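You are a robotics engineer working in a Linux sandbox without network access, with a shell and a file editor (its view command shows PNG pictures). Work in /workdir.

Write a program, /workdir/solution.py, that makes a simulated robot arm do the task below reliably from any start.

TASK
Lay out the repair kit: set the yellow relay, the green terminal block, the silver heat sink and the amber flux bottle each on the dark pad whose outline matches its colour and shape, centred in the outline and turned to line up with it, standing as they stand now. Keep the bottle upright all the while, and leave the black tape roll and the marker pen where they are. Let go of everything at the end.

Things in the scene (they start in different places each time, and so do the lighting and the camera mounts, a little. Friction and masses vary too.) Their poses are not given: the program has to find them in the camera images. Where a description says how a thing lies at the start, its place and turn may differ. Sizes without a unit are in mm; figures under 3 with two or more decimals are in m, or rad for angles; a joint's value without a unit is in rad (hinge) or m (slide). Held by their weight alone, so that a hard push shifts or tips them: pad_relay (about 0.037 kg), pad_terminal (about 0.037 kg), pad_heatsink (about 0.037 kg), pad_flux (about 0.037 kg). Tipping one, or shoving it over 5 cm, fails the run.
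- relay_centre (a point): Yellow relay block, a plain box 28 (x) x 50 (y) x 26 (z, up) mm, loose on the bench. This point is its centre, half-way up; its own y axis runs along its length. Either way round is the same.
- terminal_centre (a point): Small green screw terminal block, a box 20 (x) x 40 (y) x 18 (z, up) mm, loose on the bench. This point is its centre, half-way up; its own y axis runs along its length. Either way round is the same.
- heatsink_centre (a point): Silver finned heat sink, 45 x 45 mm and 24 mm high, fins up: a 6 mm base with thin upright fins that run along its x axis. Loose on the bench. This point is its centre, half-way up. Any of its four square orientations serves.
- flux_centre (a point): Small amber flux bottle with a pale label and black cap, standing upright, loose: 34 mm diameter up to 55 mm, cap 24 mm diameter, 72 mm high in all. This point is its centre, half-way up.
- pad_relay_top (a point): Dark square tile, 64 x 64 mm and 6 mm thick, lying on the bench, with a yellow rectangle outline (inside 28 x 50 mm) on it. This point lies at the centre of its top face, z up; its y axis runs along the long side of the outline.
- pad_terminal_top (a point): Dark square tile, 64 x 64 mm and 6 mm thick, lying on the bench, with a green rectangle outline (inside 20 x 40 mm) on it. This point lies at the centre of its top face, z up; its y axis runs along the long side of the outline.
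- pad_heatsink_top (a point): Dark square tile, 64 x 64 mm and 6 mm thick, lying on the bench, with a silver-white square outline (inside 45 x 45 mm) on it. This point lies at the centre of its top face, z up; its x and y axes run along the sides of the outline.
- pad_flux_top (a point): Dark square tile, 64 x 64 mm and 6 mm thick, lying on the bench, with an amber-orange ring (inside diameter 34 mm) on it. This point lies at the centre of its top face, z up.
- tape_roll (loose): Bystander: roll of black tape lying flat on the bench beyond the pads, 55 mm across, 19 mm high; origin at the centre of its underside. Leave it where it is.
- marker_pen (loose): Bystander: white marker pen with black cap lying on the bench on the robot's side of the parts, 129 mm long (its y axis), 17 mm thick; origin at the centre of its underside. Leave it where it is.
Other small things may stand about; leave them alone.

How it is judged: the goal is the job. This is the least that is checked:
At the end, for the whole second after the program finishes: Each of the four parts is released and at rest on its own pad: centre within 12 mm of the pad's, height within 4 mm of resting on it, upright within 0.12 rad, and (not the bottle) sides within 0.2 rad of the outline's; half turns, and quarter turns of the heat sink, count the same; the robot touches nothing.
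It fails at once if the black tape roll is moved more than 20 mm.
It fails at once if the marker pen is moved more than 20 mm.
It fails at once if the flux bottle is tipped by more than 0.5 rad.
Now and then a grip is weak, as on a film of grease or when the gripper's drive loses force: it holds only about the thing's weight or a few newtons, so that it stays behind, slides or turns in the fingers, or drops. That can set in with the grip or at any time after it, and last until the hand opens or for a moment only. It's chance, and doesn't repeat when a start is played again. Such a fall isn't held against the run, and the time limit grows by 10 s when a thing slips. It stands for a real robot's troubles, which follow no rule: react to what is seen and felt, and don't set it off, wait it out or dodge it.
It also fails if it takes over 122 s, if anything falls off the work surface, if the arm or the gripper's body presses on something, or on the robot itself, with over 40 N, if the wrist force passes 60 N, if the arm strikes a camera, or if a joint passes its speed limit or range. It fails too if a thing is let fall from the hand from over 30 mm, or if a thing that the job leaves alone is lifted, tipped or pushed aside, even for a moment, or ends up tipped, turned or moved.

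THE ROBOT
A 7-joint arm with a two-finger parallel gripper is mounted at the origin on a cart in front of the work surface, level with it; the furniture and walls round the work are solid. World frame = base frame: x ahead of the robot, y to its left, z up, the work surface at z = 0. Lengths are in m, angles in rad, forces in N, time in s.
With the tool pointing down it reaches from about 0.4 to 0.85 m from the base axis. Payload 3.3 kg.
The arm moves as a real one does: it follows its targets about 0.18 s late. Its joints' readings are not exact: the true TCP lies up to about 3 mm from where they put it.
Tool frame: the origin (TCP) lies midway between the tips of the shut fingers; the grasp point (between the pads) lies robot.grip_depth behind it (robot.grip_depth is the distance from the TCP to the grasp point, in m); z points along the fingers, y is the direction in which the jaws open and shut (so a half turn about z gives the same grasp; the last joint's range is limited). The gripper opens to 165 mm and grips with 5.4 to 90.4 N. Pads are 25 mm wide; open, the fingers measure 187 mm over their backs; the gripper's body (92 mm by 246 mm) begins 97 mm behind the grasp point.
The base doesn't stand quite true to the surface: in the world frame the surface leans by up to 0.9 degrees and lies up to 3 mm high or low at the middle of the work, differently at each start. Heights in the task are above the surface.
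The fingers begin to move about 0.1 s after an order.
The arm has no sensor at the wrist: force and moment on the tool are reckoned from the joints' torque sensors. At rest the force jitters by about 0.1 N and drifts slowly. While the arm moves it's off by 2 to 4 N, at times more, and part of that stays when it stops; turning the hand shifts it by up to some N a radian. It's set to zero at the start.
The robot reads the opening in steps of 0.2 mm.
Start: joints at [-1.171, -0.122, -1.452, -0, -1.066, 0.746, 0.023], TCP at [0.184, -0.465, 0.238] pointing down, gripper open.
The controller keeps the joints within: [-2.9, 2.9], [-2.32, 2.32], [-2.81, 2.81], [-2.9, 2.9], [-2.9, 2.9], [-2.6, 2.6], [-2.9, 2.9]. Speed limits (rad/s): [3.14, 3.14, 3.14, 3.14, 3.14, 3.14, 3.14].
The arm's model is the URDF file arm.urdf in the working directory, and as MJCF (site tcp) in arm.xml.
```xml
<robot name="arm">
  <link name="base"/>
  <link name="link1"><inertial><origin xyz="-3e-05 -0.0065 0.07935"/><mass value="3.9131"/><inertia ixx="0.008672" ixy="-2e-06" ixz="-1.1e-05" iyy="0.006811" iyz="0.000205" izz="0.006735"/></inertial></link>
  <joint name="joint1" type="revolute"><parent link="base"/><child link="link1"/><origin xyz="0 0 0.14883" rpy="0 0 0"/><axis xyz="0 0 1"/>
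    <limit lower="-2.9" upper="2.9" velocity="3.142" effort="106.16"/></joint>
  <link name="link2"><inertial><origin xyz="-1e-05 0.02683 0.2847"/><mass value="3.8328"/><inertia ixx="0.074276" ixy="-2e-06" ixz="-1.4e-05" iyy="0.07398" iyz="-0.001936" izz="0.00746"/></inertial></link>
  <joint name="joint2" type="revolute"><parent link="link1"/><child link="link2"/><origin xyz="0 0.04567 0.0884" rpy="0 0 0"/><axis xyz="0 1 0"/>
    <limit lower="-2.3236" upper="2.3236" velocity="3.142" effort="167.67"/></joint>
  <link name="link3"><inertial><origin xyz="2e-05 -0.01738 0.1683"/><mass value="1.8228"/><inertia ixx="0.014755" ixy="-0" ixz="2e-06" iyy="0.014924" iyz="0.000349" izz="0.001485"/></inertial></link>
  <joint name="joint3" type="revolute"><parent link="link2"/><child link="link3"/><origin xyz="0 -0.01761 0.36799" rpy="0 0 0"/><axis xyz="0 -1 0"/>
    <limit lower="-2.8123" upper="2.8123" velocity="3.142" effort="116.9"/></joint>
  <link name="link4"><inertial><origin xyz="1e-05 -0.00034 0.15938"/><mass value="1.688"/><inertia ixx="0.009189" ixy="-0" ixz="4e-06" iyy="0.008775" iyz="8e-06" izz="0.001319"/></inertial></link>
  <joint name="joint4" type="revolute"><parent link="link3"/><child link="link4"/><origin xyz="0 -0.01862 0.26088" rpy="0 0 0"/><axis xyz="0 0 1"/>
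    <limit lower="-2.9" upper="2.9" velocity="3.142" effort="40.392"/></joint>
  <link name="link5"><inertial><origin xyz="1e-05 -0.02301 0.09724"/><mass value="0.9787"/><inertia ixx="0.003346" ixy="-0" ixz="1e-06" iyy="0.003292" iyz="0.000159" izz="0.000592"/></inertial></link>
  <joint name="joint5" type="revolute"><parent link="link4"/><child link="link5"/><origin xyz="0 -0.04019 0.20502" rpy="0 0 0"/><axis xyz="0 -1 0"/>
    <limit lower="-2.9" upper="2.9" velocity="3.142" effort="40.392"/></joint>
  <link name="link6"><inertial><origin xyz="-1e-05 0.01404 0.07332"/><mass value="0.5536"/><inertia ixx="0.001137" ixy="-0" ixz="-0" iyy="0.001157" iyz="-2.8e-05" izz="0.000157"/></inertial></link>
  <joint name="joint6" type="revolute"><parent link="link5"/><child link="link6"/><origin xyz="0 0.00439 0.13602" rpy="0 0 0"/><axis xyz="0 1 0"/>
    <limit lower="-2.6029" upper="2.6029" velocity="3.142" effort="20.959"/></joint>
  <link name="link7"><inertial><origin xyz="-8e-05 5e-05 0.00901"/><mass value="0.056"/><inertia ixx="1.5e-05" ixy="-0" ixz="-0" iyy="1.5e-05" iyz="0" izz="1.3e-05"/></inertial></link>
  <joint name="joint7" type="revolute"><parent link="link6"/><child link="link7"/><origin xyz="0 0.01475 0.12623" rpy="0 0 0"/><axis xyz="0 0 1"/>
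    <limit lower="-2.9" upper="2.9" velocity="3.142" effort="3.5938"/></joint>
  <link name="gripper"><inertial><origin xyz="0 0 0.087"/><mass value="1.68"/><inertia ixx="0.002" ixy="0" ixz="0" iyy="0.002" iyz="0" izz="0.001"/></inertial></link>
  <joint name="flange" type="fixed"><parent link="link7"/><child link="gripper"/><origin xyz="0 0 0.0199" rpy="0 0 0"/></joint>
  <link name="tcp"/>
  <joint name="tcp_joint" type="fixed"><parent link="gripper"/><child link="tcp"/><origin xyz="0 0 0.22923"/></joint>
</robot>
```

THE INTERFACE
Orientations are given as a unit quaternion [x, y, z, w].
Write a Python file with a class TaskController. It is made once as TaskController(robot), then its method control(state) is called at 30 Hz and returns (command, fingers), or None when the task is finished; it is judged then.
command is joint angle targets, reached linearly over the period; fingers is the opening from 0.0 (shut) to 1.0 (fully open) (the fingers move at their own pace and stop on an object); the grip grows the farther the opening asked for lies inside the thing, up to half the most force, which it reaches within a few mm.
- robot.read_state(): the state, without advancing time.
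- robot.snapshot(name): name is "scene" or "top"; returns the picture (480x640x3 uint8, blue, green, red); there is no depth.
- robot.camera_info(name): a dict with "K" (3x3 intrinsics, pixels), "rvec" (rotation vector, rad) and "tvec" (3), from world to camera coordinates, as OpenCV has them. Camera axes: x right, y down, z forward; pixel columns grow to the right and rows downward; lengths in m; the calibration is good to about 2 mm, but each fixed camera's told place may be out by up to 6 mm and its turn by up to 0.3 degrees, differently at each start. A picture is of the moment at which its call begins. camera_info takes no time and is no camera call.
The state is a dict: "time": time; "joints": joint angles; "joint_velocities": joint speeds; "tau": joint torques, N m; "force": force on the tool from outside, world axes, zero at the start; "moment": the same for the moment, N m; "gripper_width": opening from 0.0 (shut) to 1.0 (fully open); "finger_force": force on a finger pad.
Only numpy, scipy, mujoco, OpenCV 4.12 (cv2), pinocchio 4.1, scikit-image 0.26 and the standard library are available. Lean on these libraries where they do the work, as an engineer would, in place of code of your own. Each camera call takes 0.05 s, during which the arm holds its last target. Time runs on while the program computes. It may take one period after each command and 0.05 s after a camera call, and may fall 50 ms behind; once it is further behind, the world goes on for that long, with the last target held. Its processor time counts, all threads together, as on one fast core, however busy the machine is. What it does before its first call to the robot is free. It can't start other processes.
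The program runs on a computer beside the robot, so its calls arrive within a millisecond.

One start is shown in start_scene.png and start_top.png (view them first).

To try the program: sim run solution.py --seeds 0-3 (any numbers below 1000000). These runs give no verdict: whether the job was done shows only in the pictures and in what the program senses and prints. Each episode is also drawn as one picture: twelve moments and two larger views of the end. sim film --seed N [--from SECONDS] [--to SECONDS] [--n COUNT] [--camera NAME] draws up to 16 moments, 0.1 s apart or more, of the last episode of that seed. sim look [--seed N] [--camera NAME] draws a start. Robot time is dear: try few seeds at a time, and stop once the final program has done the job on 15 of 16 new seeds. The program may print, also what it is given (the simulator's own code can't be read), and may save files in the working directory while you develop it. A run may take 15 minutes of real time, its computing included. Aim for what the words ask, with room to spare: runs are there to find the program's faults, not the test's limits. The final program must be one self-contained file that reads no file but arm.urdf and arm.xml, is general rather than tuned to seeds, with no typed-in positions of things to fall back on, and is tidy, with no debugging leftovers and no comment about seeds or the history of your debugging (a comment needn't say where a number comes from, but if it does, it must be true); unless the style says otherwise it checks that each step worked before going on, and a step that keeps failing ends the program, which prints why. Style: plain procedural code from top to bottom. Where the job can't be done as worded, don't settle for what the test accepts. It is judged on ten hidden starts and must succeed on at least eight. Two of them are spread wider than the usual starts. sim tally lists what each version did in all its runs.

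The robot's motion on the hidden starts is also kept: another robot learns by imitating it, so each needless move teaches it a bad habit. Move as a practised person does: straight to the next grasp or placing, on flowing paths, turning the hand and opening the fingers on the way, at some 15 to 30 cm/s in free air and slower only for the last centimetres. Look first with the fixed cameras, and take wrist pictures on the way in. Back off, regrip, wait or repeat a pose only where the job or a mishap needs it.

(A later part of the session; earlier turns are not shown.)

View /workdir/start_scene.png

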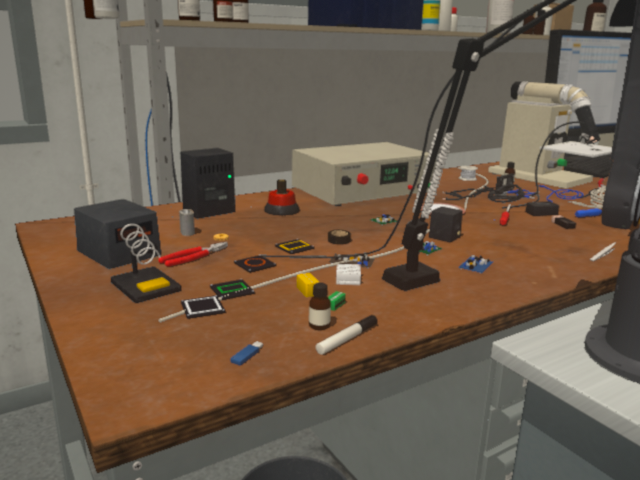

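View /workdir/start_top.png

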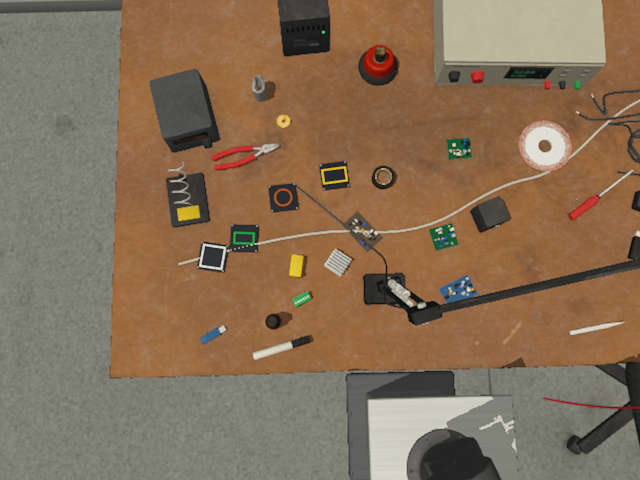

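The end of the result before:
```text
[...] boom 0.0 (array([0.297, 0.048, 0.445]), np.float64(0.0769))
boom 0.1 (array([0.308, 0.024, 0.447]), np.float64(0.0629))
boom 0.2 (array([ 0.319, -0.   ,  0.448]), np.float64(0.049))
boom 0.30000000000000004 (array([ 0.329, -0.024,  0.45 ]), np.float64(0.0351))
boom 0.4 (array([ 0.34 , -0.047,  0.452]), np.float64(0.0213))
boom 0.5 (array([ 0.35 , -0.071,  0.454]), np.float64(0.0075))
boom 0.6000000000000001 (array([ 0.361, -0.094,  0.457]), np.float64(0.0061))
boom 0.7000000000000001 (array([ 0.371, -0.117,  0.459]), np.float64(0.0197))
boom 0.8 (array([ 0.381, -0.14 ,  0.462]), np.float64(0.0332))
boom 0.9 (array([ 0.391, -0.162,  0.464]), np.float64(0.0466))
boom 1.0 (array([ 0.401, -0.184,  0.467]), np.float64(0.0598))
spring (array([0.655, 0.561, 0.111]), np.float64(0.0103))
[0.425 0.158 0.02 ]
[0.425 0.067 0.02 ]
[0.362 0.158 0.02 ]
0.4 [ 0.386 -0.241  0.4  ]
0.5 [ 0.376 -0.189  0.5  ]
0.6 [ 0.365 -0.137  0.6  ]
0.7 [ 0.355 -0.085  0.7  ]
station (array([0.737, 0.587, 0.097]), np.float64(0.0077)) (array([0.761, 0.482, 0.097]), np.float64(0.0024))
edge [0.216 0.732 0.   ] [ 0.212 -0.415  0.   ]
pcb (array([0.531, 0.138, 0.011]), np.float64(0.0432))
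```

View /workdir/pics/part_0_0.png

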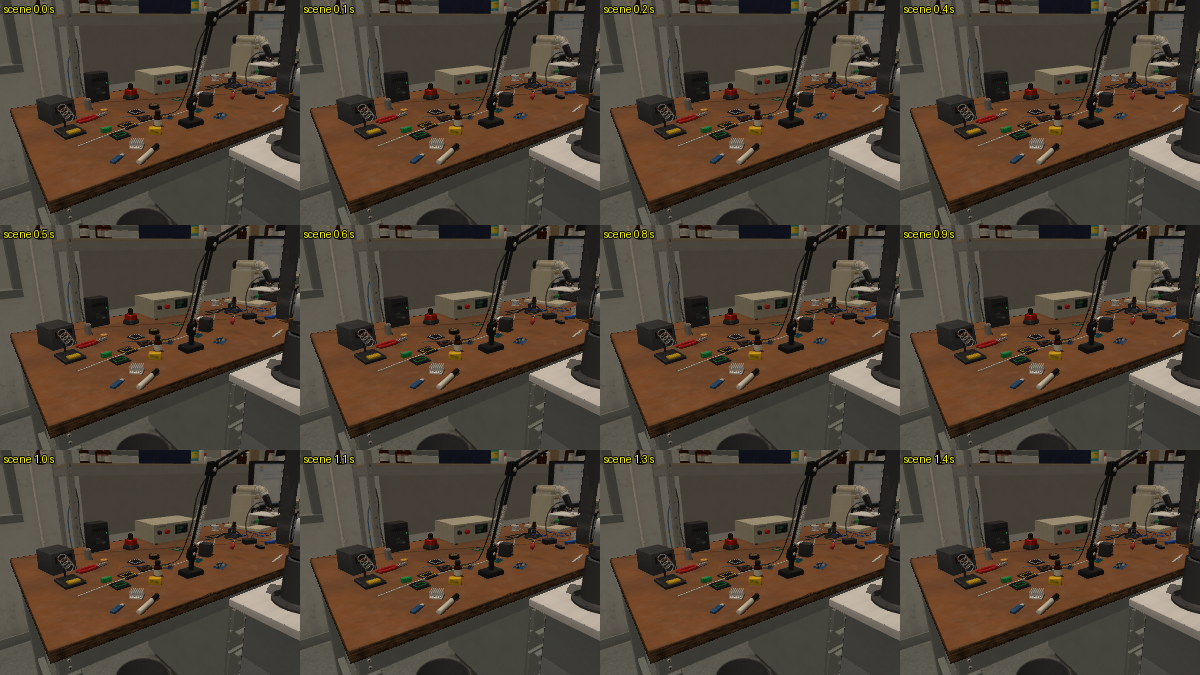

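```bash
cd /workdir; cat > kin.py <<'E'
import numpy as np, mujoco
m=mujoco.MjModel.from_xml_path('arm.xml'); D=mujoco.MjData(m)
def fk(q):
    D.qpos[:]=q; mujoco.mj_kinematics(m,D); return D.site_xpos[0].copy(), D.site_xmat[0].reshape(3,3).copy()
SH=0.14883+0.0884;L1=0.36799;L2=0.26088+0.20502;L3=0.13602;L4=0.12623+0.0199+0.22923;OFF=-0.01161
def ik(p,lean=0.746):
    x,y,z,yaw=p
    r=np.sqrt(x*x+y*y-OFF**2); q1=np.arctan2(y,x)-np.arctan2(OFF,r)
    a=r-L3*np.sin(lean); b=z+L4+L3*np.cos(lean)-SH
    d2=a*a+b*b
    e=np.arccos((d2-L1*L1-L2*L2)/(2*L1*L2))
    q2=np.arctan2(a,b)-np.arctan2(L2*np.sin(e),L1+L2*np.cos(e))
    return np.array([q1,q2,-e,0,-(np.pi-lean-q2-e),lean,q1-yaw])
if __name__=='__main__':
    q=[-1.171, -0.122, -1.452, -0, -1.066, 0.746, 0.023]; print(fk(q)); print(ik([.184,-.465,.238,-1.194]))
    for p in [(.17,0,.3,0),(.17,0,.24,0),(.4,.3,.01,.3),(.7,.15,.01,0)]:
        q=ik(p);print(q.round(2),fk(q),D.xpos[[3,5,6]].round(3))
E
python3 kin.py
cat > explore.py <<'E'
import numpy as np, pickle
from scipy.interpolate import CubicSpline, BSpline
E
sed -n '1,/^if __name/p' kin.py | head -n -1 >> explore.py
cat >> explore.py <<'E'
class TaskController:
    def __init__(s,robot):
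        s.r=robot; s.log=[]; s.pics=[]; s.g=s.run()
    def snap(s):
        for c in ('scene','top'):
            st=s.r.read_state(); s.pics.append((c,s.r.snapshot(c),s.r.camera_info(c),st))
    def go(s,pts,T,w):
        pts=np.array([s.p]+pts,float); k=min(3,len(pts)-1); n=len(pts)
        b=BSpline(np.r_[[0]*k,np.linspace(0,1,n-k+1),[1]*k],pts,k)
        for u in np.linspace(0,1,int(T*30))[1:]:
            s.p=b(u**3*(10-15*u+6*u*u)); yield ik(s.p),w
        for i in range(15): yield ik(s.p),w
        s.snap()
    def run(s):
        s.p=np.array([.184,-.465,.238,-1.194]); s.snap()
        yield from s.go([(.16,-.3,.28,-.6),(.16,-.05,.3,0),(.16,.1,.3,0),(.17,.22,.28,0)],4,.5)
        yield from s.go([(.2,.3,.25,0),(.33,.36,.2,.5)],1.5,.5)
        yield from s.go([(.42,.36,.1,.7)],1.5,.4)
        yield from s.go([(.42,.36,.1,-.8)],1.5,.4)
        yield from s.go([(.55,.33,.1,0)],1.5,.2)
        yield from s.go([(.55,.33,.1,1.5)],1.5,0)
        pickle.dump((s.log,s.pics),open('data/ex.pk','wb'))
    def control(s,st):
        c=next(s.g,None); s.log.append((st,c)); return c
E
sim run explore.py --seeds 0
```

```text
(array([ 0.18384254, -0.4649036 ,  0.23829885]), array([[-3.67943401e-01,  9.29848175e-01, -1.58551740e-04],
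       [ 9.29848099e-01,  3.67943435e-01,  3.75223180e-04],
       [ 4.07238661e-04, -9.36814117e-06, -9.99999917e-01]]))
[-1.17078494 -0.12234148 -1.45305111  0.         -1.06488303  0.746
  0.02321506]
[ 0.07 -0.86 -1.74  0.   -1.52  0.75  0.07] (array([1.70000000e-01, 5.60232591e-19, 3.00000000e-01]), array([[-1.00000000e+00, -4.13552779e-33, -4.43711382e-16],
       [ 4.13552779e-33,  1.00000000e+00, -1.86406207e-17],
       [ 4.43711382e-16, -1.86406207e-17, -1.00000000e+00]])) [[-0.281  0.009  0.476]
 [ 0.079 -0.025  0.775]
 [ 0.171 -0.015  0.675]]
[ 0.07 -0.97 -1.92  0.   -1.44  0.75  0.07] (array([1.70000000e-01, 1.62372265e-19, 2.40000000e-01]), array([[-1.00000000e+00,  1.38777878e-17,  2.22152043e-16],
       [ 1.38777878e-17,  1.00000000e+00,  6.51757175e-19],
       [-2.22152043e-16,  6.51757175e-19, -1.00000000e+00]])) [[-0.304  0.007  0.446]
 [ 0.079 -0.025  0.715]
 [ 0.171 -0.015  0.615]]
[ 0.67 -0.12 -1.94  0.   -0.57  0.75  0.37] (array([0.4 , 0.3 , 0.01]), array([[-9.55336489e-01, -2.95520207e-01,  3.92394421e-16],
       [-2.95520207e-01,  9.55336489e-01,  2.23998197e-16],
       [-4.41064702e-16,  9.80331709e-17, -1.00000000e+00]])) [[-0.051 -0.005  0.603]
 [ 0.339  0.228  0.485]
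 [ 0.409  0.288  0.385]]
[ 0.23  0.46 -1.28  0.   -0.65  0.75  0.23] (array([0.7 , 0.15, 0.01]), array([[-1.00000000e+00, -4.26802415e-33,  2.19038104e-16],
       [ 4.26802415e-33,  1.00000000e+00,  3.89706089e-17],
       [-2.19038104e-16,  3.89706089e-17, -1.00000000e+00]])) [[0.154 0.064 0.566]
 [0.614 0.111 0.485]
 [0.703 0.136 0.385]]
seed 0: ran (16.3 s)
  peaks (forces smoothed over 0.04 s; joint_speed as a share of its limit): {'wrist_N': 2.01, 'joint_speed': 0.59}
seed 0 drawn, picture: /workdir/pics/film_21_0.png
1 run
```

```bash
cd /workdir; cat > vx.py <<'E'
import pickle,cv2,numpy as np
from kin import *
log,pics=pickle.load(open('data/ex.pk','rb'))
def pr(ci,P):
    return cv2.projectPoints(np.array(P,float).reshape(-1,3),ci['rvec'],ci['tvec'],ci['K'],None)[0].reshape(-1,2)
S=[];T=[]
for c,im,ci,st in pics[2:]:
    p,R=fk(st['joints'])
    im=cv2.resize(im,None,fx=2,fy=2,interpolation=cv2.INTER_CUBIC)
    for u in pr(ci,[p,p-R[:,2]*.1085+R[:,1]*.123,p-R[:,2]*.1085-R[:,1]*.123]): cv2.circle(im,tuple((u*2+.5).astype(int)),2,(0,255,255),-1)
    (S if c=='scene' else T).append(im[0:800,300:1100] if c=='scene' else im[160:960,300:1100])
for n,A in(('a',S),('b',T)): cv2.imwrite(f'pics/{n}.png',np.vstack([np.hstack(A[:3]),np.hstack(A[3:])]))
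for st,c in log[::8]:
    if c: print(round(st['time'],2),(fk(st['joints'])[0]*1000).round(1),((fk(st['joints'])[0]-fk(c[0])[0])*1000).round(1),st['force'].round(1),round(st['gripper_width']*165,1),c[1],round(st['finger_force'],1))
E
python3 vx.py
```

View /workdir/pics/a.png

View /workdir/pics/b.png

View /workdir/pics/film_21_0.png

```text
0.0 [ 183.9 -462.4  235.9] [-0.1  2.6 -2.1] [0. 0. 0.] 165.0 0.5 0.0
0.37 [ 183.9 -462.6  236.2] [ 0.5 -1.4 -2.8] [-0.2 -0.5 -0.4] 132.1 0.5 0.0
0.63 [ 183.1 -459.7  239.8] [  2.3 -17.5  -3.8] [ 0.3 -1.2 -1.2] 83.3 0.5 0.0
0.9 [ 178.7 -435.   245.9] [  3.  -33.2  -7.1] [-0.6  0.2 -1.7] 82.6 0.5 0.0
1.17 [ 173.8 -389.5  256.5] [  4.5 -49.2  -9. ] [-2.6 -0.1 -0.4] 82.4 0.5 0.0
1.43 [ 168.3 -324.4  269.5] [  4.4 -60.6  -8.5] [-3.6 -0.6 -0.2] 82.4 0.5 0.0
1.7 [ 163.3 -244.5  281.5] [  2.5 -63.9  -6.1] [-6.1 -1.  -0. ] 82.4 0.5 0.0
1.97 [ 161.6 -161.4  290.3] [  1.6 -62.4  -3.4] [-4.8 -0.2 -1. ] 82.4 0.5 0.0
2.23 [161.2 -81.7 295.9] [  1.2 -56.5  -1.2] [-7.4 -1.  -1. ] 82.4 0.5 0.0
2.5 [161.1 -10.8 298.1] [  0.4 -51.3   0.5] [-6.1 -2.5 -2.2] 82.4 0.5 0.0
2.77 [159.8  51.9 296.6] [ -2.6 -47.2   1.7] [-6.6 -1.3 -1.4] 82.4 0.5 0.0
3.03 [161.7 108.  293.2] [ -3.2 -41.2   3.1] [-5.  -2.  -1.1] 82.4 0.5 0.0
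3.3 [164.9 156.4 287.7] [ -2.5 -30.9   2.6] [-7.8 -2.  -2.2] 82.4 0.5 0.0
3.57 [167.2 191.4 283.3] [ -2.  -18.9   1.7] [-7.6 -2.7 -0.9] 82.4 0.5 0.0
3.83 [169.4 211.9 281. ] [-0.6 -7.2  0.9] [-6.7 -3.2 -0.3] 82.4 0.5 0.0
4.1 [170.1 218.8 280.1] [ 0.1 -1.2  0.1] [-7.6 -1.2 -0.7] 82.4 0.5 0.0
4.37 [170.1 219.8 280. ] [ 0.1 -0.2  0. ] [-6.8 -1.6 -1.4] 82.4 0.5 0.0
4.73 [170. 220. 280.] [-0.2 -0.5  0.2] [-6.8 -1.9 -1.1] 82.4 0.5 0.0
5.0 [170.2 221.6 278.9] [ -7.  -14.8   5.3] [-8.2 -2.9 -1.6] 82.4 0.5 0.0
5.27 [182.6 245.2 269.8] [-23.7 -31.8  15. ] [-7.4 -3.5  0.2] 82.4 0.5 0.0
5.53 [217.8 288.6 248.9] [-44.4 -34.3  21.3] [-7.9 -3.5 -1.2] 82.4 0.5 0.0
5.8 [274.8 332.9 222.4] [-39.6 -19.7  16.3] [-8.2 -2.3 -1.4] 82.4 0.5 0.0
6.07 [319.4 355.2 203.7] [-10.5  -4.8   3.6] [-4.3 -4.9 -1.5] 82.4 0.5 0.0
6.33 [329.9 360.3 199.9] [-0.1  0.3 -0.1] [-7.2 -4.5 -1.4] 82.4 0.5 0.0
6.6 [329.7 360.6 200.2] [-0.3  0.6  0.2] [-7.4 -5.  -0.5] 82.4 0.5 0.0
6.97 [329.8 360.5 199.9] [-4.3  0.5  4.4] [-9.1 -4.  -0.7] 68.0 0.4 0.0
7.23 [338.1 360.3 192.9] [-15.    0.3  18.6] [-7.1 -3.8 -1.1] 66.0 0.4 0.0
7.5 [360.  360.2 167.2] [-22.6   0.2  25.7] [-7.1 -3.9  1. ] 66.0 0.4 0.0
7.77 [389.  360.1 134.8] [-19.4   0.1  21.9] [-6.7 -4.9 -1.1] 66.0 0.4 0.0
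8.03 [412.8 360.1 109.7] [-6.6  0.1  9. ] [-6.8 -5.4 -0.7] 66.0 0.4 0.0
8.3 [420.1 359.6 101. ] [ 0.1 -0.4  1. ] [-8.6 -6.6  0.5] 66.0 0.4 0.0
8.57 [419.4 361.  100.3] [-0.6  1.   0.3] [-7.9 -6.3  0.5] 66.0 0.4 0.0
8.93 [419.7 360.4 100. ] [-0.3  0.4  0. ] [-8.3 -6.4 -0.2] 66.0 0.4 0.0
9.2 [420. 360. 100.] [-0.  0. -0.] [-7.7 -6.6  0.4] 66.0 0.4 0.0
9.47 [420.  359.9 100. ] [ 0.  -0.1 -0. ] [-6.3 -5.3 -1.6] 66.0 0.4 0.0
9.73 [420.  359.9 100. ] [ 0.  -0.1 -0. ] [-5.6 -1.8 -0.9] 66.0 0.4 0.0
10.0 [420.  359.9 100. ] [ 0.  -0.1  0. ] [-5.7 -0.8 -1.8] 66.0 0.4 0.0
10.27 [420.  359.9 100. ] [ 0.  -0.1  0. ] [-3.  -1.2 -1.2] 66.0 0.4 0.0
10.53 [420.  359.9 100. ] [ 0.  -0.1 -0. ] [-3.2  0.9 -0.7] 66.0 0.4 0.0
10.9 [420.1 359.9 100. ] [-0.1 -0.   0. ] [-3.   1.  -0.1] 66.0 0.2 0.0
11.17 [420.6 358.9  98.7] [-9.9  1.3 -1.3] [-4.6  0.3 -2. ] 35.2 0.2 0.0
11.43 [435.  354.   98.2] [-28.3   4.   -1.8] [-4.   0.8 -2. ] 33.1 0.2 0.0
11.7 [471.6 346.7  98.5] [-35.1   6.7  -1.5] [-4.6 -0.  -1. ] 33.1 0.2 0.0
11.97 [514.3 338.   98.4] [-25.2   5.6  -1.6] [-6.5 -1.4 -2. ] 33.1 0.2 0.0
12.23 [542.9 329.4  98.2] [-7.  -0.6 -1.8] [-6.9 -1.4  0.1] 33.1 0.2 0.0
12.5 [549.8 328.5  99. ] [-0.2 -1.5 -1. ] [-5.6 -1.9 -0.4] 33.1 0.2 0.0
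12.77 [549.2 330.9  99.9] [-0.8  0.9 -0.1] [-5.6 -1.4 -0.9] 33.1 0.2 0.0
13.13 [549.4 330.6 100. ] [-0.6  0.6 -0. ] [-5.7 -2.1 -0.5] 16.6 0 0.0
13.4 [549.7 330.1 100. ] [-0.3  0.1 -0. ] [-9.6 -2.1 -0.7] 0.5 0 0.0
13.67 [549.8 330.1 100. ] [-0.2  0.1 -0. ] [-7.3 -3.3 -0.4] 0.5 0 0.0
13.93 [549.8 330.1 100. ] [-0.2  0.1 -0. ] [-9.  -8.7 -1.6] 0.5 0 0.0
14.2 [549.8 330.1 100. ] [-0.2  0.1 -0. ] [-6.9 -9.6 -1.3] 0.5 0 0.0
14.47 [549.8 330.1 100. ] [-0.2  0.1 -0. ] [ -5.1 -11.2  -0.7] 0.5 0 0.0
14.73 [549.9 330.1 100. ] [-0.1  0.1 -0. ] [ -5.6 -10.8  -1.6] 0.5 0 0.0
```

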